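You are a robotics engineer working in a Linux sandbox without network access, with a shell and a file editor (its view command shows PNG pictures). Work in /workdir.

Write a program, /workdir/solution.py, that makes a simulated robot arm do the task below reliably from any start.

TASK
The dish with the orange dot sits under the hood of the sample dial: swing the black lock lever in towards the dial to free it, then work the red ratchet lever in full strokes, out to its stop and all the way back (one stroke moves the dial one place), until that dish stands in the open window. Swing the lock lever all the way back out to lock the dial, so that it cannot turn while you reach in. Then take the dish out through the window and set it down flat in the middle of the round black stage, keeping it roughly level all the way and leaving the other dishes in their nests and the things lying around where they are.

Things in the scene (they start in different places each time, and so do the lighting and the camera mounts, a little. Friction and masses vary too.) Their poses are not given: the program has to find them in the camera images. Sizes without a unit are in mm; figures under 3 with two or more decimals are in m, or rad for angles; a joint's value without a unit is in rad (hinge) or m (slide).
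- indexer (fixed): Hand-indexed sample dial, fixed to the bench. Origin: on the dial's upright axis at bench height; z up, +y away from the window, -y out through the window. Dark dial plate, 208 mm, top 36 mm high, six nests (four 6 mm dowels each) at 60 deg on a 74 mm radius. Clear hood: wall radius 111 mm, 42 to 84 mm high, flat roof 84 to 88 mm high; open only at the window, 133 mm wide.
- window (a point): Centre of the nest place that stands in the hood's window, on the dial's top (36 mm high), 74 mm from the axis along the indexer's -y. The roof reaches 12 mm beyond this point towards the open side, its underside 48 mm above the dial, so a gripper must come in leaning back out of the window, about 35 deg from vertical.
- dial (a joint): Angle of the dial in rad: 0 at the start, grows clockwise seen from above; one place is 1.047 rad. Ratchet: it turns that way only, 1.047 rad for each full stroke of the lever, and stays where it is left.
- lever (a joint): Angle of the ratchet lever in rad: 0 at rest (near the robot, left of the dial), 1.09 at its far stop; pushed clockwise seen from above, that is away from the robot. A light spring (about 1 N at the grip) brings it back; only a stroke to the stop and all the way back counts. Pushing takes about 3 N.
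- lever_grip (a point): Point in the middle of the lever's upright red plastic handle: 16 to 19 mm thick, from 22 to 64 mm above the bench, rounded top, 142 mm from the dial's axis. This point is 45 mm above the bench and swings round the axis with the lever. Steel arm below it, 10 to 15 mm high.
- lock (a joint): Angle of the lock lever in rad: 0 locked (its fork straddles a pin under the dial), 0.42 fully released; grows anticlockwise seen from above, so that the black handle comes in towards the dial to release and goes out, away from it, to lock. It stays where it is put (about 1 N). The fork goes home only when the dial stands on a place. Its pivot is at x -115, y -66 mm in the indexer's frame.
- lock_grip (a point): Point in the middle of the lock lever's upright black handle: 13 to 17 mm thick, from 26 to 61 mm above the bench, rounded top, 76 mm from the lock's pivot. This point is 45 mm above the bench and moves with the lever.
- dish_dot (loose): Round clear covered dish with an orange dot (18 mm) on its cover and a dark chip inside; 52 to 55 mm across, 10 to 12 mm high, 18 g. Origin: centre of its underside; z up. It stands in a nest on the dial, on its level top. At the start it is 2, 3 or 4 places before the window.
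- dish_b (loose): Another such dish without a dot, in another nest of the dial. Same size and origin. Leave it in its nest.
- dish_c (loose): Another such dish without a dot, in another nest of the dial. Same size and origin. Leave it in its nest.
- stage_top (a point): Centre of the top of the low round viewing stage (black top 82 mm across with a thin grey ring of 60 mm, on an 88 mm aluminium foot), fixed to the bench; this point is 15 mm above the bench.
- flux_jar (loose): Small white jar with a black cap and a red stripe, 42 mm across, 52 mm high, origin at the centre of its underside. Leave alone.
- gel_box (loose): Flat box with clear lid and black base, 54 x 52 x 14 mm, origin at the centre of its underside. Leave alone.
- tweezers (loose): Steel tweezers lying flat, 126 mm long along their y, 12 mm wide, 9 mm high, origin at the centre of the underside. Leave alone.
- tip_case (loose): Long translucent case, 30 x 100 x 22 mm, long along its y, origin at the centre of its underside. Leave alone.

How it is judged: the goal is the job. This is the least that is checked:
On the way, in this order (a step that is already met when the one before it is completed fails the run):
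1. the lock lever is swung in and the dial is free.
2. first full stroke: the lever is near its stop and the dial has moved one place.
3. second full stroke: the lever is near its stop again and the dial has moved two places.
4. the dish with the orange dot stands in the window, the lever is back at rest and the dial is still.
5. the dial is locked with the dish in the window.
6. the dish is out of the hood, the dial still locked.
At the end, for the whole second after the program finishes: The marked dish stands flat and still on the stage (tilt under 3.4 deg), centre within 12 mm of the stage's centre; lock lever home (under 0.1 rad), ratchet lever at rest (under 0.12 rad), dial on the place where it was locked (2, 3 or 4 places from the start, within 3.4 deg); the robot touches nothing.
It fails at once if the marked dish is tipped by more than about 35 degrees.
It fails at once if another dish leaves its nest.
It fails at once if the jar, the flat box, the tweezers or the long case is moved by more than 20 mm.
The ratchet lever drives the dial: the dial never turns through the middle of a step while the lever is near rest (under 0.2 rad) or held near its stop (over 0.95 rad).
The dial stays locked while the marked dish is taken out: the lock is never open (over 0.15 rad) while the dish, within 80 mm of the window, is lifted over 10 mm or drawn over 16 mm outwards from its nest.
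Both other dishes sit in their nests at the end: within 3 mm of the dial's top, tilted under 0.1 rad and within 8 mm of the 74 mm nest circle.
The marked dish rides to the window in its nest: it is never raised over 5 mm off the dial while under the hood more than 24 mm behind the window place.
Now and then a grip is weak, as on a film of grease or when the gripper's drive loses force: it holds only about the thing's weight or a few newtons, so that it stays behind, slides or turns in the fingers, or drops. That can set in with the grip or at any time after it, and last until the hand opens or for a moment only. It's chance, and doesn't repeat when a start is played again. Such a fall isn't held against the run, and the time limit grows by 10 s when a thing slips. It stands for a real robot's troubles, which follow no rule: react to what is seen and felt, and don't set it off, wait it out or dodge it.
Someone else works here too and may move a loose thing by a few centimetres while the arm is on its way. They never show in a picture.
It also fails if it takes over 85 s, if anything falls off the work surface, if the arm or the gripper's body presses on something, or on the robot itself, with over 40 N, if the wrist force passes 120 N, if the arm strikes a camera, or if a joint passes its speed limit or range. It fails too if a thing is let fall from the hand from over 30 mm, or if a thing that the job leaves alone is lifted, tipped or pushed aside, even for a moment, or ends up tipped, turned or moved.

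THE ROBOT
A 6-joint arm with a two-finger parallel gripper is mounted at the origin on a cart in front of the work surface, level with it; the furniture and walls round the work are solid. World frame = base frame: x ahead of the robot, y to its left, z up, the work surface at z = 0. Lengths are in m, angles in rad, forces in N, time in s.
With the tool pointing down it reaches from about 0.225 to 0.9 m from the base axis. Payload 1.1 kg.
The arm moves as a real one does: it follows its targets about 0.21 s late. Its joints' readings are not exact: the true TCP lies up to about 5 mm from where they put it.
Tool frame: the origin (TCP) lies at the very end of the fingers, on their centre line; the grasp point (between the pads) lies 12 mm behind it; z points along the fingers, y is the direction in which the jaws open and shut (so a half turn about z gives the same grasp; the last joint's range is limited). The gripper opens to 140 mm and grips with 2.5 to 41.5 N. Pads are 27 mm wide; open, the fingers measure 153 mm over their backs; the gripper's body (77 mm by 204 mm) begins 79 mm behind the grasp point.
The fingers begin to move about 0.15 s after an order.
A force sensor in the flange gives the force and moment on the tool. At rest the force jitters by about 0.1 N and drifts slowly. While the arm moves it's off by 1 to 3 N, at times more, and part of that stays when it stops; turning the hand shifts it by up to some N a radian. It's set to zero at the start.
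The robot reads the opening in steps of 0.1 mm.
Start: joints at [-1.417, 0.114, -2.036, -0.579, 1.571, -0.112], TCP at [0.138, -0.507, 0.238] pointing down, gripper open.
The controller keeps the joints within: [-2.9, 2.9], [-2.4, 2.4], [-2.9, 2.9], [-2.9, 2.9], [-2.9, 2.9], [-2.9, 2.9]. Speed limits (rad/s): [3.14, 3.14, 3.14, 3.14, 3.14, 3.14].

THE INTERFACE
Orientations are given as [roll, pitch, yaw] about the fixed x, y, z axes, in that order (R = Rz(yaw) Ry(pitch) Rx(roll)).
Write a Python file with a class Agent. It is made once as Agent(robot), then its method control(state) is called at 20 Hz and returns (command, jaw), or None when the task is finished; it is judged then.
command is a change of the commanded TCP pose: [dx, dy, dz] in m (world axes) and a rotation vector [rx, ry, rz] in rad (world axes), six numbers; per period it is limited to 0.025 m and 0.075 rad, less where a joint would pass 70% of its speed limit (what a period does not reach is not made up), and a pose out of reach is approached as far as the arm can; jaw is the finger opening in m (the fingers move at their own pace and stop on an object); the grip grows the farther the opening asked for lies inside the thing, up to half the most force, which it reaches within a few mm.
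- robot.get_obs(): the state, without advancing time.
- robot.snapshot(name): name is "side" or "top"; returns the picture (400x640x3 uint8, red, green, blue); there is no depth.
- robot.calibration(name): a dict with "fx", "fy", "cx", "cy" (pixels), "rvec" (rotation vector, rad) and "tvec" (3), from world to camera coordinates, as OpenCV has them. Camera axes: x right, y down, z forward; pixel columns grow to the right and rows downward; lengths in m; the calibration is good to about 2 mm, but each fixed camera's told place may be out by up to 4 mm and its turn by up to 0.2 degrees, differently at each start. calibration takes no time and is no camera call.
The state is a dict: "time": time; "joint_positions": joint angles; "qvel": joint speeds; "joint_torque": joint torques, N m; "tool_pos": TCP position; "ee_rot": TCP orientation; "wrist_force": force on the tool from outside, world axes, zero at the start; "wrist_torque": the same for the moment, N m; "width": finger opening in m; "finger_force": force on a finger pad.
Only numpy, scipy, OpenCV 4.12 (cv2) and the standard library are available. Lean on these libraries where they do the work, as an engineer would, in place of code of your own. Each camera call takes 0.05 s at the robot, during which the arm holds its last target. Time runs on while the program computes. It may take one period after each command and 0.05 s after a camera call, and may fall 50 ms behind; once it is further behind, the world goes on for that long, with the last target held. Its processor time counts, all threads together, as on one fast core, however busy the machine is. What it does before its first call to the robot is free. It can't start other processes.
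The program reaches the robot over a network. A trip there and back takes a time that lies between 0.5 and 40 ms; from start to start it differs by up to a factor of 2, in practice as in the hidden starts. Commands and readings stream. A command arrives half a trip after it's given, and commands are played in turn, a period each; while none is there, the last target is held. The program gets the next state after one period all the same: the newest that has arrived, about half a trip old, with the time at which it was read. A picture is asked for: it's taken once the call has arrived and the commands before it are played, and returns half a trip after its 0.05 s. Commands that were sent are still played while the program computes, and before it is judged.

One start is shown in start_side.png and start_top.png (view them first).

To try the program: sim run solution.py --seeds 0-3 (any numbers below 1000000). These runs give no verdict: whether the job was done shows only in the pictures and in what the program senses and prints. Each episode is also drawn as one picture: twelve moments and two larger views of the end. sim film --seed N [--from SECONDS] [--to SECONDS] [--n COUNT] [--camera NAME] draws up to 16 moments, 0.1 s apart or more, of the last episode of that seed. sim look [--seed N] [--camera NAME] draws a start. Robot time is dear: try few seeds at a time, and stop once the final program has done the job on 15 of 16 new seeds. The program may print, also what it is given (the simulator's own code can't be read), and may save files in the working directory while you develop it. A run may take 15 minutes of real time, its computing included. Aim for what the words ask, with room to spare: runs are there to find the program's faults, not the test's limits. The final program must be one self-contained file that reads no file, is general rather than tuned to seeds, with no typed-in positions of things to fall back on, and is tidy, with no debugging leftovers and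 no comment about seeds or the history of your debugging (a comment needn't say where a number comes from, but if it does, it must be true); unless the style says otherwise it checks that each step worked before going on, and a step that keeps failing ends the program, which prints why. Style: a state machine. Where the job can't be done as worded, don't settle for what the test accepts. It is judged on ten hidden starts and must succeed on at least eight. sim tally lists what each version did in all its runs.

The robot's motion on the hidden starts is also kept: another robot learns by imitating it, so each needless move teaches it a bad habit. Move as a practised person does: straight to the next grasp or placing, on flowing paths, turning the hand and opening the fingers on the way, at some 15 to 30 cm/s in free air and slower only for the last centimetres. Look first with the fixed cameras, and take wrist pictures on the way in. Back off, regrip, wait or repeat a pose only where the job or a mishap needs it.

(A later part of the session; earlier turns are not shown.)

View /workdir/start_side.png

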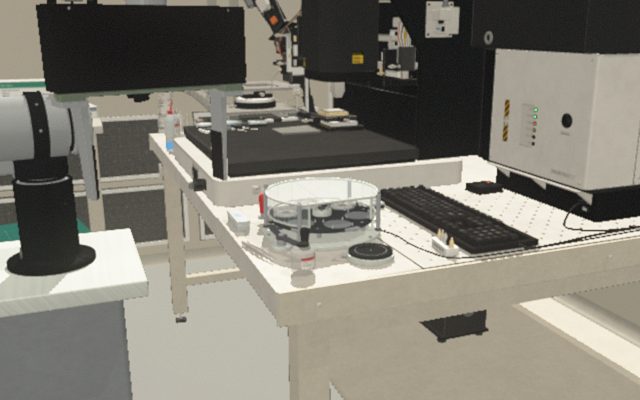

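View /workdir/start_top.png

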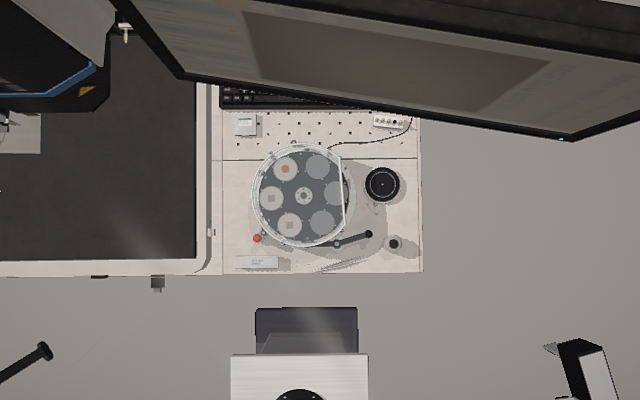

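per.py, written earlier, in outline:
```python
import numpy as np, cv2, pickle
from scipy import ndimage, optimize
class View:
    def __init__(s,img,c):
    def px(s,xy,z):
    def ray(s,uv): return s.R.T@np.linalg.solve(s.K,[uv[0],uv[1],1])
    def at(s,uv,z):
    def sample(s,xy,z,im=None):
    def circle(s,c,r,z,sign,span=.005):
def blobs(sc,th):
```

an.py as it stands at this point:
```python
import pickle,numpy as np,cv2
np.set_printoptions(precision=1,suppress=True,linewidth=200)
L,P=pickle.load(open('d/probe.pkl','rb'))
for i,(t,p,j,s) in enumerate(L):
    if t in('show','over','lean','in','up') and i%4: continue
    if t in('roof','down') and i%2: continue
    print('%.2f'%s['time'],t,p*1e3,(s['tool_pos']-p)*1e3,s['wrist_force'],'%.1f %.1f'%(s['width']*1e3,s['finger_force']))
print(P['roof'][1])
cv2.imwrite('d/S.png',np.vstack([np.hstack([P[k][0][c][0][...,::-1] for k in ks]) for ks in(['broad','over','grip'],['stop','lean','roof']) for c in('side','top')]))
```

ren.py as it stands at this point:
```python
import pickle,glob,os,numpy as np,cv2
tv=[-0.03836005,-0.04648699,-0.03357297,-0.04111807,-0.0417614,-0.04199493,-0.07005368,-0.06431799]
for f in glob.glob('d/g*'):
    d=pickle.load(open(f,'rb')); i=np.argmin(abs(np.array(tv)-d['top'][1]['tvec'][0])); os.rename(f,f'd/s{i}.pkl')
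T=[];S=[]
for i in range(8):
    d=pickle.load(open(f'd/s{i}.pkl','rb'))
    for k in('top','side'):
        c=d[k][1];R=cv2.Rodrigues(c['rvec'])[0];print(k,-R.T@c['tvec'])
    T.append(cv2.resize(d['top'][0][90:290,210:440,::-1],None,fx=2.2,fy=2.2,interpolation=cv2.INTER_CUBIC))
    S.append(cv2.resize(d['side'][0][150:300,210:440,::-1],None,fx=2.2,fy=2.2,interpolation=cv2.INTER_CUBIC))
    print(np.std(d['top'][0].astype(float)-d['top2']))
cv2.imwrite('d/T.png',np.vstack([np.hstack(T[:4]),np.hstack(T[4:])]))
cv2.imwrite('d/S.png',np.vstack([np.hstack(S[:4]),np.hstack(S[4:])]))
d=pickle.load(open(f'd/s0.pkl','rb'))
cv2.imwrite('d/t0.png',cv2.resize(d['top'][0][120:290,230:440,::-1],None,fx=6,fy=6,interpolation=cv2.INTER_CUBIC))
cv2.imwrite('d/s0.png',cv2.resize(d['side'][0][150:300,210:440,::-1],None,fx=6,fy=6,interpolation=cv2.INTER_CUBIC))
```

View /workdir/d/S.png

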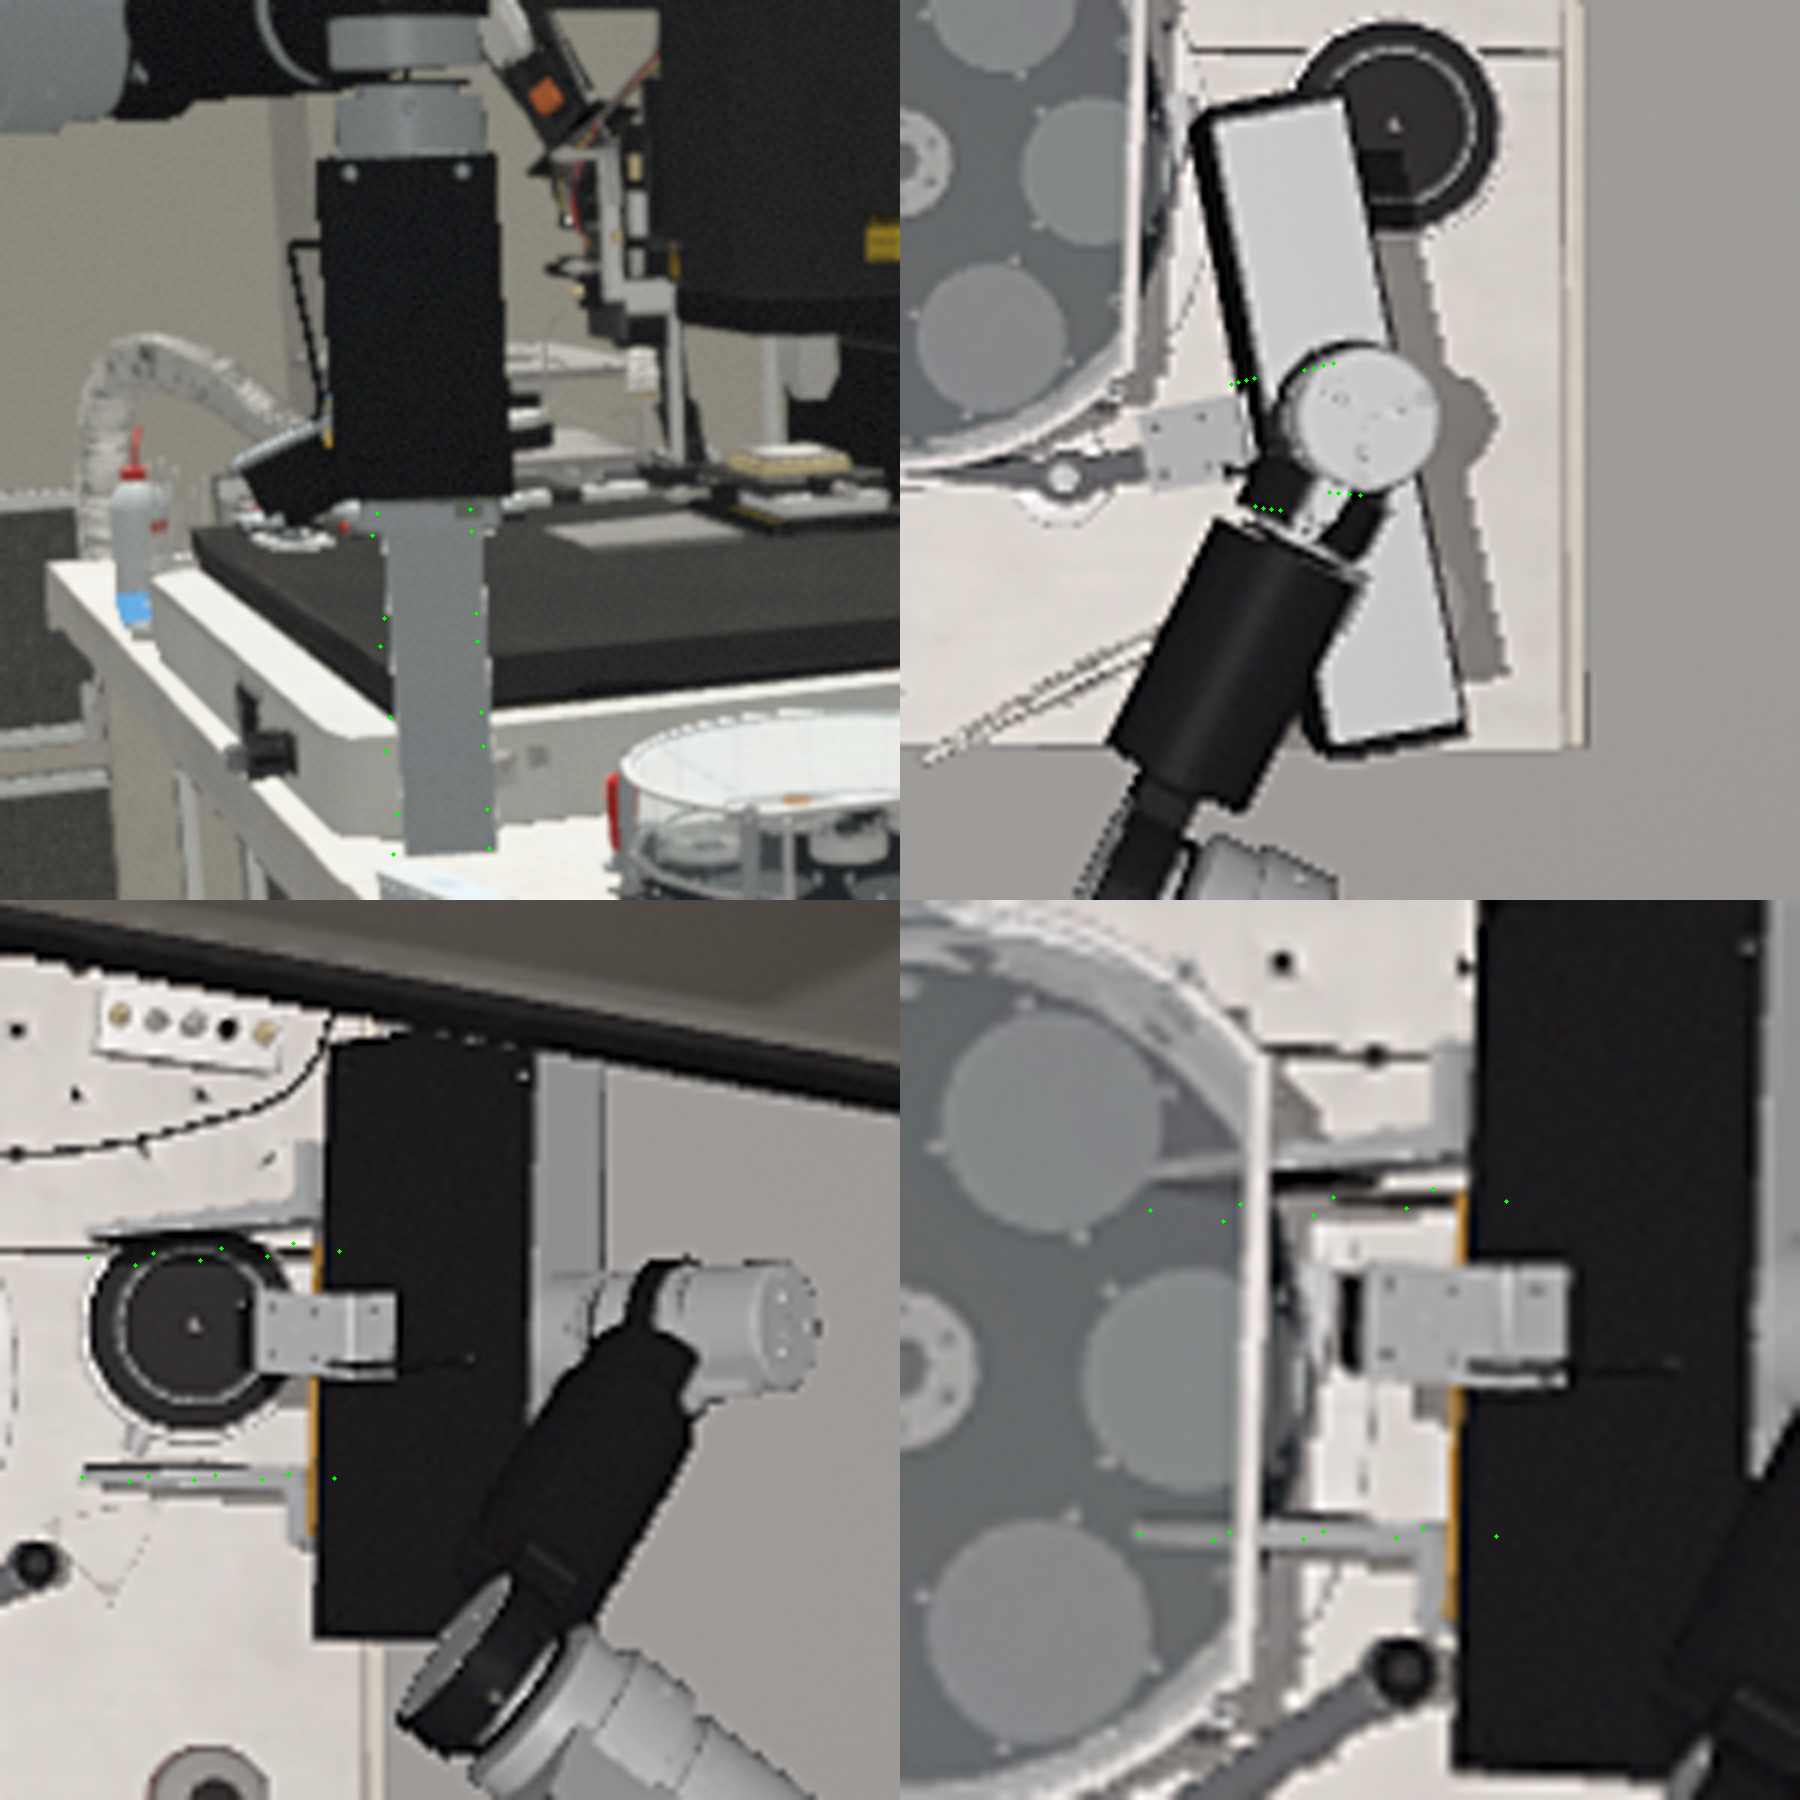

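```bash
cd /workdir; cat > an3.py <<'E'
from per import *
from scipy.spatial.transform import Rotation as Ro
np.set_printoptions(precision=1,suppress=True,linewidth=220)
L,P=pickle.load(open('d/probe.pkl','rb'))
def prof(k,c,pts):
    v=View(*P[k][0][c]);s=P[k][1];R=Ro.from_euler('xyz',s['ee_rot']).as_matrix()
    W=s['tool_pos']+np.array(pts)@R.T
    return np.array([v.sample(p[None,:2],p[2])[0] for p in W])
def edges(t,g):
    d=np.gradient(ndimage.gaussian_filter1d(g,2));return [(round(t[i]*1e3,1).item(),round(d[i].item())) for i in range(1,len(t)-1) if abs(d[i])>3 and abs(d[i])>=abs(d[i-1]) and abs(d[i])>abs(d[i+1])]
t=np.arange(-.25,0,.00025)
for y in(-.102,.102): print(edges(t,prof('broad','side',[(0,y,z) for z in t])))
for k in('over','grip','stop'):
    print(k)
    t=np.arange(-.045,.045,.00025)
    for y in(-.085,-.05,.08): print(' x',y,edges(t,prof(k,'top',[(x,y,-.18) for x in t])))
    t=np.r_[np.arange(-.125,.125,.00025)]
    for x in(-.01,.01): print(' y',x,[e for e in edges(t,prof(k,'top',[(x,y,-.18) for y in t])) if abs(e[0])>80])
for k in('lean','touch','roof'):
    print(k,Ro.from_euler('xyz',P[k][1]['ee_rot']).as_matrix()[:,0])
    t=np.arange(-.2,-.07,.00025)
    for y in(-.07,.07): print(' z',y,edges(t,prof(k,'top',[(-.024,y,z) for z in t])))
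    t=np.r_[np.arange(-.125,.125,.00025)]
    print(' y',edges(t,prof(k,'top',[(-.024,y,-.1) for y in t])))
E
python3 an3.py
```

```text
[(-233.0, 9), (-218.5, -4), (-214.5, -6), (-212.5, 9), (-191.2, -9), (-83.7, 7)]
[(-224.5, 11), (-212.5, -9), (-209.0, 11), (-192.2, -10), (-110.7, 10), (-20.2, 13), (-9.5, -11)]
over
 x -0.085 [(-44.0, -4), (-38.5, 4), (-36.5, -6), (-34.2, 10), (-27.2, -17), (-19.7, 12), (22.3, -13)]
 x -0.05 [(-43.5, 8), (-37.7, -5), (-35.7, 8), (-28.2, -27), (-20.5, 15), (21.0, -19), (23.3, 9), (36.3, 9)]
 x 0.08 [(-21.2, 15), (20.0, -13), (23.5, 5), (38.3, 8)]
 y -0.01 [(-124.5, -13), (-122.5, 15), (-107.5, -18), (-102.5, 13), (92.8, -19), (98.3, 11)]
 y 0.01 [(-121.0, -17), (-118.8, 15), (-111.5, -19), (-102.2, 13), (93.0, -17), (98.3, 10)]
grip
 x -0.085 [(-43.0, -13), (-31.0, 8), (-27.2, -24), (-19.7, 12), (22.0, -13)]
 x -0.05 [(-40.0, 8), (-36.0, -4), (-32.0, 7), (-28.0, -23), (-20.2, 12), (21.3, -17), (23.5, 9), (37.0, 8)]
 x 0.08 [(-20.2, 12), (21.0, -13), (23.0, 7), (36.5, 8)]
 y -0.01 [(-108.0, -23), (-102.2, 13), (92.8, -19), (98.3, 12), (100.5, -4)]
 y 0.01 [(-124.0, 15), (-108.0, -26), (-102.2, 13), (93.0, -14), (98.3, 12), (104.0, -7)]
stop
 x -0.085 [(-25.7, -14), (-18.5, 15), (22.3, -8), (25.3, 11)]
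 x -0.05 [(-31.7, 8), (-25.7, -17), (-18.2, 14), (22.8, -10), (25.8, 6), (33.3, 9), (36.8, -17), (44.0, 4)]
 x 0.08 [(-41.5, 5), (-27.7, -14), (-19.0, 14), (22.0, -14), (24.8, 6), (34.3, 9)]
 y -0.01 [(-108.0, -7), (-103.0, 13), (93.3, -21), (98.0, 8), (102.8, 5)]
 y 0.01 [(-107.0, -11), (-102.7, 14), (93.0, -16), (98.3, 13)]
lean [-0.  -0.7 -0.7]
 z -0.07 [(-193.0, -7), (-110.5, 13), (-98.0, 4), (-90.5, -7), (-87.5, 3)]
 z 0.07 [(-111.5, 12)]
 y [(-119.5, 13), (-96.7, -10), (-92.5, 9), (-74.0, -4), (-47.0, -8), (-42.7, 9), (-36.7, -22), (-32.5, 10), (-22.2, -4), (6.5, -8), (8.8, 3), (18.8, 8), (37.3, -4), (65.8, 3)]
touch [-0.  -0.7 -0.7]
 z -0.07 [(-193.8, -8), (-110.5, 12), (-99.0, 4), (-94.5, -5)]
 z 0.07 [(-110.0, 21), (-88.5, -5)]
 y [(-107.0, -7), (-104.7, 8), (-73.0, -7), (-70.7, 4), (-45.7, -5), (-43.0, 9), (-38.7, -14), (-34.5, 14), (-22.2, -7), (7.3, -4), (15.8, 8), (38.8, -7), (65.8, 3)]
roof [-0.  -0.7 -0.7]
 z -0.07 [(-193.2, -7), (-111.2, 9), (-97.2, -4), (-84.0, -4), (-78.2, 6)]
 z 0.07 [(-111.2, 7), (-103.5, -5), (-84.0, 7)]
 y [(-72.7, -4), (-45.2, -5), (-43.0, 10), (-38.7, -14), (-34.5, 14), (-20.0, -4), (7.3, -4), (15.8, 8), (38.8, -6), (66.0, -14), (82.3, 10)]
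```

```bash
cd /workdir; cat > solution.py <<'E'
"""Index the marked dish into the window of the sample dial and put it on the stage.

A state machine; each state is a generator that yields once per control period
and returns the next state:

    survey -> unlock -> take_lever -> stroke (repeats) -> lock
           -> approach_dish -> take_dish -> carry -> set_down -> inspect
    a dish that slips or is badly placed:  recover -> take_dish

All positions are those seen by the top camera. The hand is found in the same
camera, which takes out both the camera's and the arm's errors. Lever stops and
support heights are felt.
"""
import cv2
import numpy as np
from scipy import ndimage
from scipy.spatial.transform import Rotation, Slerp

PERIOD = 0.05
UP = np.array([0.0, 0.0, 1.0])

# Indexer, in its own frame; bearings run anticlockwise from its x axis.
PLACE = np.pi / 3
WINDOW_BEARING = -np.pi / 2
NEST_CIRCLE, NEST_RADIUS = 0.074, 0.0275
HUB_RADIUS, HUB_TOP = 0.0196, 0.050
DIAL_RADIUS, DIAL_TOP = 0.104, 0.036
DOWEL_HEIGHT = 0.006
RATCHET_RADIUS, RATCHET_BEARING, RATCHET_TRAVEL = 0.142, np.radians(128.0), -1.09
LOCK_PIVOT = (-0.115, -0.066)
LOCK_RADIUS, LOCK_BEARING, LOCK_TRAVEL = 0.076, np.radians(-77.5), 0.42
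KNOB_HEIGHT = 0.055                 # where the handles are thickest
DISH_HEIGHT, DISH_WIDTHS = 0.011, (0.049, 0.058)
STAGE_RADIUS, STAGE_TOP = 0.041, 0.015

# Hand, in the tool frame.
PAD_HALF_WIDTH = 0.0135
BODY_HALF = (0.024, 0.102)
BODY_FRONT, BODY_BACK = -0.1105, -0.192
PLATE_HALF = (0.0204, 0.0966)       # light plate on the back of the black body

# Motion.
FAST, STROKE_SPEED, SLOW, CREEP = 0.28, 0.18, 0.10, 0.012
ACCELERATION, TURN_RATE = 0.7, 1.15
HANDLE_GRIP_Z, OVER_HANDLE_Z, OVER_HOOD_Z = 0.042, 0.078, 0.125
HANDLE_OPENING, DISH_OPENING = 0.034, 0.072
WINDOW_LEAN = np.radians(62)        # pads reach the dish's middle with room to lift it
OPEN_LEAN = np.radians(35)          # for a dish that lies outside the hood
TOUCH_FORCE, STOP_FORCE, JAM_FORCE = 2.5, 4.0, 25.0
TRIES = 3


class Failure(Exception):
    """The job cannot be continued."""


def heading(angle):
    """Horizontal unit vector(s) at the given bearing(s)."""
    return np.stack([np.cos(angle), np.sin(angle), np.zeros_like(angle)], axis=-1)


def bearing(vector):
    return np.arctan2(vector[1], vector[0])


def wrap(angle):
    return (angle + np.pi) % (2 * np.pi) - np.pi


def span(a, b):
    """Horizontal distance."""
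    return np.hypot(a[0] - b[0], a[1] - b[1])


def at_height(point, z):
    return np.array([point[0], point[1], z])


def hand_rotation(jaw_bearing, lean=0.0):
    """Hand pointing down with its jaws along a bearing, then leant about that line."""
    return (Rotation.from_euler("xz", [lean, jaw_bearing])
            * Rotation.from_euler("xz", [np.pi, -np.pi / 2]))


# ---------------------------------------------------------------- scene model

class Lever:
    """An upright handle that swings about a pivot between two stops."""

    def __init__(self, name, pivot, radius, home, travel, thickness):
        self.name, self.pivot, self.radius, self.thickness = name, pivot, radius, thickness
        self.home, self.far = home, home + travel
        self.sense = np.sign(travel)

    def handle(self, angle, z):
        return self.pivot + self.radius * heading(angle) + z * UP

    def pose(self, angle, z=HANDLE_GRIP_Z):
        """Hand pose with the jaws along the handle's path."""
        return self.handle(angle, z), hand_rotation(angle + self.sense * np.pi / 2)

    def angle_of(self, point):
        return self.home + wrap(bearing(point - self.pivot) - self.home)


class Indexer:
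    def __init__(self, axis, yaw):
        self.axis, self.yaw = axis, yaw
        self.outward = heading(yaw + WINDOW_BEARING)
        self.window = axis + NEST_CIRCLE * self.outward + DIAL_TOP * UP
        pivot = axis + LOCK_PIVOT[0] * heading(yaw) - LOCK_PIVOT[1] * self.outward
        self.lock = Lever("lock lever", pivot, LOCK_RADIUS,
                          yaw + LOCK_BEARING, LOCK_TRAVEL, 0.016)
        self.ratchet = Lever("ratchet lever", axis, RATCHET_RADIUS,
                             yaw + RATCHET_BEARING, RATCHET_TRAVEL, 0.018)

    def places_to_go(self, point):
        """Places (fractional, -0.5 to 5.5) until a point on the dial is in the window."""
        places = (bearing(point - self.axis) - self.yaw - WINDOW_BEARING) / PLACE
        return (places + 0.5) % 6 - 0.5


# --------------------------------------------------------------------- vision

RING = heading(np.linspace(0, 2 * np.pi, 24, endpoint=False))


def square_grid(reach, step):
    ticks = np.arange(-reach, reach + step / 2, step)
    x, y = np.meshgrid(ticks, ticks)
    return np.column_stack([x.ravel(), y.ravel(), np.zeros(x.size)])


class View:
    """One picture from the top camera."""

    def __init__(self, image, calibration):
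        self.image = image
        self.grey = cv2.cvtColor(image, cv2.COLOR_RGB2GRAY).astype(np.float32)
        rotation = Rotation.from_rotvec(np.ravel(calibration["rvec"])).as_matrix()
        self.eye = -rotation.T @ np.ravel(calibration["tvec"])
        self.matrix = np.array([[calibration["fx"], 0, calibration["cx"]],
                                [0, calibration["fy"], calibration["cy"]],
                                [0, 0, 1]]) @ rotation

    def brightness(self, points):
        u, v, w = np.moveaxis((points - self.eye) @ self.matrix.T, -1, 0)
        return ndimage.map_coordinates(self.grey, [v / w, u / w], order=1, mode="nearest")

    def along_ray(self, point, z):
        """The point at height z that is seen in the same pixel."""
        ray = point - self.eye
        return self.eye + ray * (z - self.eye[2]) / ray[2]

    def spots(self, colour, z):
        """Centres, at height z, of the small round "red" or "orange" patches."""
        local = self.image.astype(np.float32) - cv2.medianBlur(self.image, 21)
        warmth = local[..., 0] - local[..., 2]
        yellowness = local[..., 1] - local[..., 2]
        low, high = {"red": (-0.2, 0.2), "orange": (0.25, 0.6)}[colour]
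        count, labels, stats, _ = cv2.connectedComponentsWithStats((warmth > 22).astype(np.uint8))
        found = []
        for label in range(1, count):
            left, top, width, height, area = stats[label]
            if not 18 <= area <= 130 or max(width, height) > min(15, 2 * min(width, height)):
                continue
            box = np.s_[top:top + height, left:left + width]
            mask = labels[box] == label
            if low < yellowness[box][mask].sum() / warmth[box][mask].sum() < high:
                row, column = ndimage.center_of_mass(warmth[box] * mask)
                ray = np.linalg.solve(self.matrix, [left + column, top + row, 1.0])
                found.append(self.along_ray(self.eye + ray, z))
        return found

    def fit_outline(self, points, to_light, reach, step=0.0015):
        """Horizontal shift that lays an outline on the picture's dark-to-light edges.

        Returns the shift and the share of the outline that then lies on an edge.
        """
        best = np.zeros(3)
        probe = 0.0015 * to_light
        for grid in (square_grid(reach, step), square_grid(step, step / 5)):
            shifted = points + (best + grid)[:, None]
            contrast = self.brightness(shifted + probe) - self.brightness(shifted - probe)
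            winner = np.tanh(contrast / 120).sum(axis=1).argmax()
            best = best + grid[winner]
        return best, np.mean(contrast[winner] > 8)


def fit_indexer(view, handle, yaw):
    """Refine a guess of the indexer's pose on its nests and hub; returns (support, indexer)."""
    axis = at_height(handle, 0) - RATCHET_RADIUS * heading(yaw + RATCHET_BEARING)
    nests = NEST_CIRCLE * heading(yaw + WINDOW_BEARING + PLACE * np.arange(6))
    circles = [nest + NEST_RADIUS * RING + (DIAL_TOP + DISH_HEIGHT / 2) * UP for nest in nests]
    circles.append(HUB_RADIUS * RING + HUB_TOP * UP)
    shift, support = view.fit_outline(axis + np.vstack(circles), np.tile(-RING, (7, 1)), 0.006)
    axis = axis + shift
    return support, Indexer(axis, wrap(bearing(handle - axis) - RATCHET_BEARING))


def find_indexer(view):
    """Try each red spot as the ratchet's handle with each orange one as the marked dish."""
    fits = []
    dots = view.spots("orange", DIAL_TOP + DISH_HEIGHT)
    for handle in view.spots("red", KNOB_HEIGHT):
        for dot in dots:
            for places in (2, 3, 4):
                chord = (NEST_CIRCLE * heading(WINDOW_BEARING + places * PLACE)
                         - RATCHET_RADIUS * heading(RATCHET_BEARING))
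                if abs(span(dot, handle) - np.linalg.norm(chord)) < 0.007:
                    fits.append(fit_indexer(view, handle, bearing(dot - handle) - bearing(chord)))
    support, indexer = max(fits, key=lambda fit: fit[0], default=(0, None))
    return indexer if support > 0.45 else None


def find_stage(view, indexer):
    """The black disc of the stage's size in the indexer's surroundings."""
    grid = square_grid(0.3, 0.005)
    grid = grid[np.linalg.norm(grid, axis=1) > DIAL_RADIUS + STAGE_RADIUS]
    centres = (indexer.axis + STAGE_TOP * UP + grid)[:, None]
    contrast = (view.brightness(centres + (STAGE_RADIUS + 0.005) * RING[::2])
                - view.brightness(centres + (STAGE_RADIUS - 0.005) * RING[::2]))
    centre = centres[np.percentile(contrast, 25, axis=1).argmax(), 0]
    shift, support = view.fit_outline(centre + STAGE_RADIUS * RING, RING, 0.006)
    return centre + shift if support > 0.75 else None


def find_dot(view, near, z, reach):
    """The orange dot nearest to a point, taken to be at height z, or None."""
    dots = [dot for dot in view.spots("orange", z) if span(dot, near) < reach]
    return min(dots, key=lambda dot: span(dot, near), default=None)


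def lock_opening(view, lock):
    """Angle of the lock from home: where its handle's path is darkest."""
    angles = np.arange(-0.08, LOCK_TRAVEL + 0.08, 0.01)
    knobs = lock.handle(lock.home + angles, KNOB_HEIGHT)[:, None] + 0.006 * RING
    return angles[view.brightness(knobs).mean(axis=1).argmin()]


def outline(*edges):
    """Points and dark-to-light directions of straight edges (start, end, direction)."""
    return (np.vstack([np.linspace(start, end, 10) for start, end, _ in edges]),
            np.repeat([direction for _, _, direction in edges], 10, axis=0))


def plate_outline():
    """The light plate, as seen from above when the hand is upright."""
    x, y = PLATE_HALF
    ends = [((-0.7 * x, s * y, BODY_BACK), (0.7 * x, s * y, BODY_BACK), (0, -s, 0))
            for s in (-1, 1)]
    sides = [((s * x, 0.5 * t * y, BODY_BACK), (s * x, 0.95 * t * y, BODY_BACK), (-s, 0, 0))
             for s in (-1, 1) for t in (-1, 1)]
    return outline(*ends, *sides)


def flank_outline():
    """The body's black flank, as seen from above when the hand leans."""
    x, y = BODY_HALF
    ends = [((-x, s * y, BODY_FRONT - 0.005), (-x, s * y, BODY_FRONT - 0.05), (0, s, 0))
            for s in (-1, 1)]
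    front = [((-x, 0.55 * s * y, BODY_FRONT), (-x, 0.95 * s * y, BODY_FRONT), (0, 0, 1))
             for s in (-1, 1)]
    return outline(*ends, *front)


# --------------------------------------------------------------------- motion

def rounded_path(poses, radius):
    """Dense points and rotations through poses, the corners rounded off."""
    corners = np.array([position for position, _ in poses])
    legs = np.linalg.norm(np.diff(corners, axis=0), axis=1) + 1e-6
    marks = np.r_[0, np.cumsum(legs)]
    nodes = np.column_stack([corners, marks])
    t = np.linspace(0, 1, 30, endpoint=False)[:, None]
    pieces, start = [], nodes[0]
    for i in range(1, len(nodes) - 1):
        cut = min(radius, 0.95 * (marks[i] - start[3]),
                  legs[i] * (0.95 if i == len(legs) - 1 else 0.5))
        enter = nodes[i] + (nodes[i - 1] - nodes[i]) * cut / legs[i - 1]
        leave = nodes[i] + (nodes[i + 1] - nodes[i]) * cut / legs[i]
        pieces += [start + t * (enter - start),
                   (1 - t) ** 2 * enter + 2 * t * (1 - t) * nodes[i] + t ** 2 * leave]
        start = leave
    path = np.vstack(pieces + [np.linspace(start, nodes[-1], 30)])
    turning = Slerp(marks, Rotation.concatenate([rotation for _, rotation in poses]))
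    return path[:, :3], turning(np.clip(path[:, 3], 0, marks[-1]))


def timed(points, rotations, speed, end_speed=0.0):
    """One pose per period along a dense path, within the speed and acceleration limits."""
    turns = (rotations[1:] * rotations[:-1].inv()).magnitude()
    steps = np.linalg.norm(np.diff(points, axis=0), axis=1)
    marks = np.r_[0, np.cumsum(np.maximum(steps, turns * speed / TURN_RATE) + 1e-9)]
    way = np.linspace(0, marks[-1], 400)
    speeds = np.minimum(speed, np.sqrt(np.minimum(
        2 * ACCELERATION * way, end_speed ** 2 + 2 * ACCELERATION * way[::-1])))
    times = np.r_[0, np.cumsum(2 * np.diff(way) / (speeds[1:] + speeds[:-1]))]
    ticks = np.linspace(0, times[-1], int(np.ceil(times[-1] / PERIOD)) + 1)[1:]
    reached = np.interp(ticks, times, way)
    positions = np.column_stack([np.interp(reached, marks, axis) for axis in points.T])
    return zip(positions, Slerp(marks, rotations)(reached))


class Hand:
    """The commanded pose and jaw, the readings, and motions as generators."""

    def __init__(self, state):
        self.state = state
        self.offset = np.zeros(3)           # where the camera sees the TCP, less its reading
        self.goal, self.goal_rotation = self.position, self.rotation
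        self.sent, self.sent_rotation = self.position, self.rotation
        self.jaw = state["width"]
        self.speed = 0.0

    @property
    def position(self):
        return np.asarray(self.state["tool_pos"]) + self.offset

    @property
    def rotation(self):
        return Rotation.from_euler("xyz", self.state["ee_rot"])

    @property
    def force(self):
        return np.array(self.state["wrist_force"])

    @property
    def width(self):
        return self.state["width"]

    @property
    def pad_force(self):
        return self.state["finger_force"]

    def touching(self):
        return self.pad_force > 0.2

    def sense(self, state):
        elapsed = state["time"] - self.state["time"]
        if elapsed > 0.01:
            moved = np.subtract(state["tool_pos"], self.state["tool_pos"])
            self.speed = np.linalg.norm(moved) / elapsed
        self.state = state

    def command(self):
        target = self.goal - self.offset
        change = np.r_[target - self.sent,
                       (self.goal_rotation * self.sent_rotation.inv()).as_rotvec()]
        self.sent, self.sent_rotation = target, self.goal_rotation
        return change, self.jaw

    def register(self, view, shape, reach):
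        """Correct the offset from the hand's outline in a picture; False if it is not seen."""
        points, to_light = (self.rotation.apply(part) for part in shape)
        shift, support = view.fit_outline(self.position + points, to_light, reach)
        if support < 0.5:
            return False
        self.offset = self.offset + shift
        self.goal = self.goal + shift
        return True

    def wait(self, until, seconds):
        for _ in range(round(seconds / PERIOD)):
            if until():
                return True
            yield
        return until()

    def settle(self, speed=0.02):
        yield from self.wait(lambda: self.speed < speed, 0.6)

    def move(self, *poses, speed=FAST, radius=0.05, end_speed=0.0, unless=lambda: False):
        """Flow through the poses; halts and returns False as soon as unless() holds."""
        path = rounded_path([(self.goal, self.goal_rotation), *poses], radius)
        for self.goal, self.goal_rotation in timed(*path, speed, end_speed):
            yield
            if unless():
                self.goal, self.goal_rotation = self.position, self.rotation
                return False
        return True

    def lower(self, until, depth):
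        """Creep down until contact and stay at its height; False if there is none."""
        for _ in range(round(depth / (CREEP * PERIOD))):
            if until():
                self.goal = at_height(self.goal, self.position[2])
                return True
            self.goal = self.goal - CREEP * PERIOD * UP
            yield
        return False

    def open(self, opening):
        self.jaw = opening
        yield from self.wait(lambda: self.width > opening - 0.008, 1.0)

    def close(self, opening):
        """Close until the fingers stand still."""
        self.jaw = opening
        widths = []
        while len(widths) < 25 and (len(widths) < 6 or widths[-2] - widths[-1] > 0.0004):
            yield
            widths.append(self.width)

    def swing(self, lever, stop, speed):
        """Swing a held lever to one of its stops; True if the stop is felt there."""
        start = lever.angle_of(self.goal)
        sense = np.sign(stop - start)
        arc = [lever.pose(angle) for angle in np.linspace(start, stop, 25)]
        poses = list(timed(np.array([position for position, _ in arc]),
                           Rotation.concatenate([rotation for _, rotation in arc]), speed, CREEP))
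        poses += [lever.pose(stop + sense * way / lever.radius)
                  for way in np.arange(CREEP * PERIOD, 0.010, CREEP * PERIOD)]
        running = [-sense * self.force @ heading(start + np.pi / 2)]
        for self.goal, self.goal_rotation in poses:
            yield
            angle = lever.angle_of(self.position)
            resistance = -sense * self.force @ heading(angle + np.pi / 2)
            near_stop = sense * (stop - angle) * lever.radius < 0.005
            if resistance - np.median(running[-5:]) > (STOP_FORCE if near_stop else JAM_FORCE):
                self.goal, self.goal_rotation = lever.pose(angle)
                return near_stop
            if not near_stop:
                running.append(resistance)
        return False


# -------------------------------------------------------------- state machine

class Agent:
    def __init__(self, robot):
        self.robot = robot
        self.hand = None
        self.indexer = None
        self.stage = None
        self.dish = None                    # centre of the marked dish's underside
        self.dish_to_tcp = None             # while it is held
        self.held_width = None
        self.strokes_left = None
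        self.setbacks = {}
        self.machine = self.run()

    def control(self, state):
        if self.hand is None:
            self.hand = Hand(state)
        self.hand.sense(state)
        try:
            next(self.machine)
        except StopIteration:
            return None
        return self.hand.command()

    def run(self):
        state = self.survey
        try:
            while state is not None:
                state = yield from state()
            print("Done: the marked dish stands on the stage.")
        except Failure as failure:
            print(f"Stopped in state '{state.__name__}': {failure}.")

    def setback(self, reason):
        """Count a failed step, and give up when the same one keeps failing."""
        self.setbacks[reason] = self.setbacks.get(reason, 0) + 1
        if self.setbacks[reason] > TRIES:
            raise Failure(f"{reason}, {TRIES + 1} times")
        print(f"{self.hand.state['time']:.1f} s: {reason}; trying again.")

    def look(self):
        image = self.robot.snapshot("top")
        self.hand.sense(self.robot.get_obs())
        return View(image, self.robot.calibration("top"))

    # Steps that several states share.

    def places_to_go(self):
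        """How far the marked dish is from the window, as seen now."""
        while True:
            dot = find_dot(self.look(), self.indexer.axis, DIAL_TOP + DISH_HEIGHT, DIAL_RADIUS)
            if dot is not None:
                return self.indexer.places_to_go(dot)
            self.setback("the orange dot is not seen on the dial")
            yield

    def cross_hood(self, lever, angle):
        """Let go, and pass over the hood and down round the other lever's handle."""
        hand = self.hand
        yield from hand.open(HANDLE_OPENING)
        yield from hand.move((at_height(hand.goal, OVER_HOOD_Z), hand.goal_rotation),
                             lever.pose(angle, OVER_HOOD_Z), lever.pose(angle), radius=0.045)

    def grip_handle(self, lever):
        """Hold a handle lightly, so that it can slide a little between the pads."""
        hand = self.hand
        while True:
            yield from hand.close(lever.thickness - 0.002)
            if hand.touching() and abs(hand.width - lever.thickness) < 0.006:
                return
            self.setback(f"the handle of the {lever.name} is not between the fingers")
            yield from hand.open(HANDLE_OPENING)

    def throw(self, lever, stop, speed):
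        """Bring the held lever to a stop, gripping it afresh if the stop is not felt."""
        hand = self.hand
        inside = stop + np.sign(lever.home + lever.far - 2 * stop) * 0.012 / lever.radius
        while not (yield from hand.swing(lever, stop, speed)):
            self.setback(f"the {lever.name} did not reach its stop")
            if span(hand.goal, lever.handle(stop, 0)) < 0.012:
                yield from hand.move(lever.pose(inside), speed=SLOW)
            yield from hand.open(HANDLE_OPENING)
            yield from self.grip_handle(lever)

    def dish_on_dial(self):
        return span(self.dish, self.indexer.axis) < DIAL_RADIUS + 0.005

    def dish_pose(self, back, above):
        """Hand pose with the pads' lowest corners back from and above the dish's origin."""
        lean = WINDOW_LEAN if self.dish_on_dial() else OPEN_LEAN
        rotation = hand_rotation(self.indexer.yaw, lean)
        corner = self.dish + back * self.indexer.outward + above * UP
        return corner - rotation.apply([PAD_HALF_WIDTH, 0, 0]), rotation

    def locate_dish(self, view):
        """Update the free dish's place from a picture; False if it is not seen."""
        indexer = self.indexer
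        dot = find_dot(view, indexer.window, DIAL_TOP + DISH_HEIGHT, 0.22)
        if dot is None:
            return False
        self.dish = at_height(dot, DIAL_TOP)
        if span(dot, indexer.window) < 0.004:
            self.dish = indexer.window
        elif not self.dish_on_dial():
            support = STAGE_TOP if span(dot, self.stage) < STAGE_RADIUS + NEST_RADIUS else 0.0
            self.dish = at_height(view.along_ray(dot, support + DISH_HEIGHT), support)
        return True

    def dish_lost(self):
        return self.hand.width < self.held_width - 0.003

    def leave_dish(self):
        """Open, and draw back along the fingers until the camera has a free view."""
        hand = self.hand
        yield from hand.open(DISH_OPENING)
        away = hand.goal + hand.goal_rotation.apply([0, 0, -0.04])
        yield from hand.move((away, hand_rotation(self.indexer.yaw, WINDOW_LEAN)))
        yield from hand.settle(0.05)

    # States.

    def survey(self):
        """Find the indexer, the stage and the marked dish."""
        view = self.look()
        self.indexer = find_indexer(view)
        self.stage = find_stage(view, self.indexer) if self.indexer else None
        if self.stage is None:
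            self.setback("the stage is not seen" if self.indexer else "the indexer is not seen")
            yield
            return self.survey
        self.strokes_left = round((yield from self.places_to_go()))
        return self.unlock

    def unlock(self):
        """Swing the lock lever in, finding the hand in the picture just above it."""
        hand, lock = self.hand, self.indexer.lock
        hand.jaw = HANDLE_OPENING
        yield from hand.move(lock.pose(lock.home, OVER_HANDLE_Z + 0.025),
                             lock.pose(lock.home, OVER_HANDLE_Z))
        yield from hand.settle(0.05)
        while not hand.register(self.look(), plate_outline(), 0.015):
            self.setback("the hand is not seen above the lock")
            yield
        if not (yield from hand.move(lock.pose(lock.home, OVER_HANDLE_Z - 0.012),
                                     lock.pose(lock.home), speed=SLOW, unless=hand.touching)):
            raise Failure("something is in the way at the lock's handle")
        yield from self.grip_handle(lock)
        yield from self.throw(lock, lock.far, SLOW)
        return self.take_lever

    def take_lever(self):
        ratchet = self.indexer.ratchet
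        yield from self.cross_hood(ratchet, ratchet.home)
        yield from self.grip_handle(ratchet)
        return self.stroke

    def stroke(self):
        """One full stroke, then see that the dial has gone one place on."""
        ratchet = self.indexer.ratchet
        yield from self.throw(ratchet, ratchet.far, STROKE_SPEED)
        yield from self.throw(ratchet, ratchet.home, STROKE_SPEED)
        places = yield from self.places_to_go()
        if places < -0.08:
            raise Failure("the dial has run past the window")
        strokes_left = int(np.ceil(places - 0.08))
        if strokes_left >= self.strokes_left:
            self.setback("the stroke did not move the dial a full place")
        self.strokes_left = strokes_left
        return self.stroke if strokes_left else self.lock

    def lock(self):
        lock = self.indexer.lock
        yield from self.cross_hood(lock, lock.far)
        yield from self.grip_handle(lock)
        yield from self.throw(lock, lock.home, SLOW)
        return self.approach_dish

    def approach_dish(self):
        """Lean back before the window, and check lock, dish and hand in one picture."""
        hand = self.hand
        self.dish = self.indexer.window
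        yield from hand.open(HANDLE_OPENING)
        rise = (at_height(hand.goal, OVER_HANDLE_Z + 0.015), hand.goal_rotation)
        for _ in hand.move(rise, self.dish_pose(0.075, 0.035), self.dish_pose(0.040, 0.020),
                           radius=0.025):
            if hand.position[2] > OVER_HANDLE_Z - 0.005:
                hand.jaw = DISH_OPENING
            yield
        hand.jaw = DISH_OPENING
        yield from hand.settle()
        while True:
            view = self.look()
            if lock_opening(view, self.indexer.lock) > 0.1:
                self.setback("the lock lever is not seen at home")
            elif not self.locate_dish(view):
                self.setback("the marked dish is not seen")
            elif not hand.register(view, flank_outline(), 0.0045):
                self.setback("the hand is not seen before the window")
            else:
                return self.take_dish
            yield

    def take_dish(self):
        """Reach round the dish, feel for what it stands on, and grip just above that."""
        hand = self.hand
        yield from hand.move(self.dish_pose(0.010, 0.009), self.dish_pose(0.0, 0.004),
                             speed=SLOW, end_speed=CREEP, unless=hand.touching)
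        if not (yield from hand.lower(hand.touching, 0.025)):
            self.setback("nothing is felt beside the dish")
            return self.recover
        support = hand.position[2]
        hand.goal = hand.goal + 0.0007 * UP
        before = hand.force
        across = hand.goal_rotation.apply([0, 1, 0])
        yield from hand.close(DISH_WIDTHS[0] - 0.005)
        if not DISH_WIDTHS[0] < hand.width < DISH_WIDTHS[1]:
            self.setback("the fingers did not close on the dish")
            return self.recover
        self.held_width = hand.width
        self.dish_to_tcp = at_height(hand.position, support) - self.dish
        self.dish_to_tcp -= (self.dish_to_tcp @ across) * across
        return self.carry

    def carry(self):
        """Lift the dish over the dowels, out of the window and to just above the stage."""
        hand, indexer = self.hand, self.indexer
        rotation = hand.goal_rotation
        target = self.stage + self.dish_to_tcp
        if self.dish_on_dial():
            clear = hand.position[2] + DOWEL_HEIGHT
            lifted = hand.goal + (DOWEL_HEIGHT + 0.002) * UP
            yield from hand.move((lifted, rotation), speed=SLOW)
            yield from hand.wait(lambda: hand.position[2] > clear - 0.001, 0.4)
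            out = lifted + 0.025 * indexer.outward + 0.008 * UP
            way = [out, out + 0.05 * indexer.outward, target + 0.028 * UP]
        else:
            way = [at_height(hand.goal, target[2] + 0.025), target + 0.025 * UP]
        poses = [(point, rotation) for point in way + [target + 0.005 * UP]]
        if not (yield from hand.move(*poses, speed=STROKE_SPEED, end_speed=CREEP,
                                     unless=self.dish_lost)):
            self.setback("the dish slipped from the fingers")
            return self.recover
        return self.set_down

    def set_down(self):
        """Lower the dish until the stage is felt, and let go."""
        hand = self.hand
        loads = []

        def landed():
            loads.append(hand.force[2])
            return len(loads) > 3 and loads[-1] - np.median(loads[-10:]) > TOUCH_FORCE

        if not (yield from hand.lower(landed, 0.02)):
            raise Failure("the stage is not felt under the dish")
        yield from self.leave_dish()
        return self.inspect

    def inspect(self):
        if not self.locate_dish(self.look()):
            self.setback("the marked dish is not seen")
            yield
            return self.inspect
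        if span(self.dish, self.stage) < 0.007:
            return None
        self.setback("the dish is not in the middle of the stage")
        return self.return_to_dish

    def recover(self):
        """After a slip or a missed grasp: get out of the way and find the dish again."""
        yield from self.leave_dish()
        while not self.locate_dish(self.look()):
            self.setback("the marked dish is not seen")
            yield from self.leave_dish()
        return self.return_to_dish

    def return_to_dish(self):
        hand = self.hand
        ready = self.dish_pose(0.040, 0.020) if self.dish_on_dial() else self.dish_pose(0.02, 0.03)
        yield from hand.move(ready)
        return self.take_dish
E
cat > dbg_tail.py <<'E'

# ---- development harness
import pickle as _pk, time as _tm
np.set_printoptions(precision=1,suppress=True,linewidth=200)
_A=Agent
_fit=View.fit_outline
def _f(s,*a,**k):
    r=_fit(s,*a,**k);print('   fit',r[0][:2]*1e3,round(r[1],2));return r
View.fit_outline=_f
_sw=Hand.swing
def _s(s,lever,stop,speed):
    r=yield from _sw(s,lever,stop,speed)
    print('   stop %s err %.1f'%(r,(lever.angle_of(s.position)-stop)*lever.radius*1e3*lever.sense),end='');return r
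Hand.swing=_s
class Agent(_A):
    def __init__(s,r):
        super().__init__(r);s.log=[];s.pics=[];s.tag=''
        s.id='%d'%(abs(r.calibration('top')['tvec'][0])*1e7);print('id',s.id)
    def look(s):
        v=super().look();s.pics.append((s.tag,v.image,s.robot.calibration('top'),s.hand.state))
        if s.tag=='approach_dish':print('   lock %.2f'%lock_opening(v,s.indexer.lock))
        return v
    def places_to_go(s):
        r=yield from super().places_to_go();print('   places %.3f'%r);return r
    def inject(s,c): return c
    def control(s,st):
        c=super().control(st)
        s.log.append((s.tag,s.hand.goal-s.hand.offset,s.hand.jaw,st))
        if c is None:
            s.pics.append(('side',s.robot.snapshot('side'),s.robot.calibration('side'),st))
            _pk.dump((s.log,s.pics),open('d/r%s.pkl'%s.id,'wb'));return None
        return s.inject(c)
    def run(s):
        state=s.survey
        try:
            while state is not None:
                s.tag=state.__name__;n=len(s.log)
                state=yield from state()
                F=np.array([l[3]['wrist_force'] for l in s.log[n:]] or [[0,0,0]])
                print(' |%s ends %.1f dF %.0f w %.1f ff %.1f'%(s.tag,s.hand.state['time'],np.linalg.norm(F-np.median(F,0),axis=1).max(),s.hand.width*1e3,s.hand.pad_force))
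                if s.tag=='survey':print('   axis',s.indexer.axis*1e3,'yaw %.1f'%np.degrees(s.indexer.yaw),'stage',s.stage*1e3)
                if s.tag=='take_dish' and s.dish_to_tcp is not None:print('   dish_to_tcp',s.dish_to_tcp*1e3)
                if s.tag=='recover':print('   dish-window',(s.dish-s.indexer.window)*1e3)
            print('DONE',(s.dish-s.stage)*1e3)
        except Failure as f: print('FAIL',s.tag,f)
E
cat > show.py <<'E'
import pickle,numpy as np,sys
np.set_printoptions(precision=1,suppress=True,linewidth=200)
L,P=pickle.load(open('d/r%s.pkl'%sys.argv[1],'rb'))
for t,p,j,s in L[::int(sys.argv[4]) if len(sys.argv)>4 else 1]:
    if float(sys.argv[2])<=s['time']<=float(sys.argv[3]):print('%.2f'%s['time'],t,s['tool_pos']*1e3,(p-s['tool_pos'])*1e3,s['wrist_force'],'%.1f %.1f'%(s['width']*1e3,s['finger_force']))
E
python3 - <<'E'
from solution import *
import pickle,time
for i in range(8):
    d=pickle.load(open(f'd/s{i}.pkl','rb'));t=time.time();v=View(*d['top']);I=find_indexer(v);s=find_stage(v,I)
    print(I.axis.round(4),np.degrees(I.yaw).round(1),(s-I.axis).round(4),I.places_to_go(find_dot(v,I.axis,.047,.1)).round(3),lock_opening(v,I.lock).round(2),time.time()-t)
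L,P=pickle.load(open('d/probe.pkl','rb'))
for k in P:
    h=Hand(P[k][1]);print(k,h.register(View(*P[k][0]['top']),plate_outline() if k in('over','grip','stop') else flank_outline(),.012),h.offset)
E
```

```text
[ 0.5598 -0.0268  0.    ] -1.9 [ 0.0171 -0.1894  0.015 ] 2.997 0.01 0.23970293998718262
[ 0.5362 -0.0174  0.    ] 1.3 [-0.0106 -0.1753  0.015 ] 1.999 0.01 0.15912604331970215
[ 0.545  -0.0009  0.    ] 3.3 [ 0.0109 -0.1738  0.015 ] 2.004 0.01 0.21946287155151367
[ 0.5188 -0.0365  0.    ] 0.8 [ 0.0306 -0.1847  0.015 ] 1.999 -0.0 0.21518182754516602
[ 0.553  -0.0185  0.    ] -4.1 [-0.0168 -0.1712  0.015 ] 2.996 0.01 0.21799302101135254
[ 0.5503 -0.0047  0.    ] -2.3 [ 0.0144 -0.183   0.015 ] 2.999 -0.0 0.2567603588104248
[ 0.5401 -0.0294  0.    ] -1.1 [ 0.0171 -0.1765  0.015 ] 3.0 -0.01 0.24006032943725586
[ 0.5224 -0.0022  0.    ] 3.9 [ 0.0006 -0.19    0.015 ] 2.997 -0.0 0.29274916648864746
broad False [0. 0. 0.]
over True [0.0045 0.0021 0.    ]
grip True [0.0048 0.0021 0.    ]
stop True [0.0045 0.0024 0.    ]
lean True [ 4.80000000e-03 -3.90312782e-18  0.00000000e+00]
touch True [ 4.80000000e-03 -3.90312782e-18  0.00000000e+00]
roof True [ 0.0048 -0.0003  0.    ]
```

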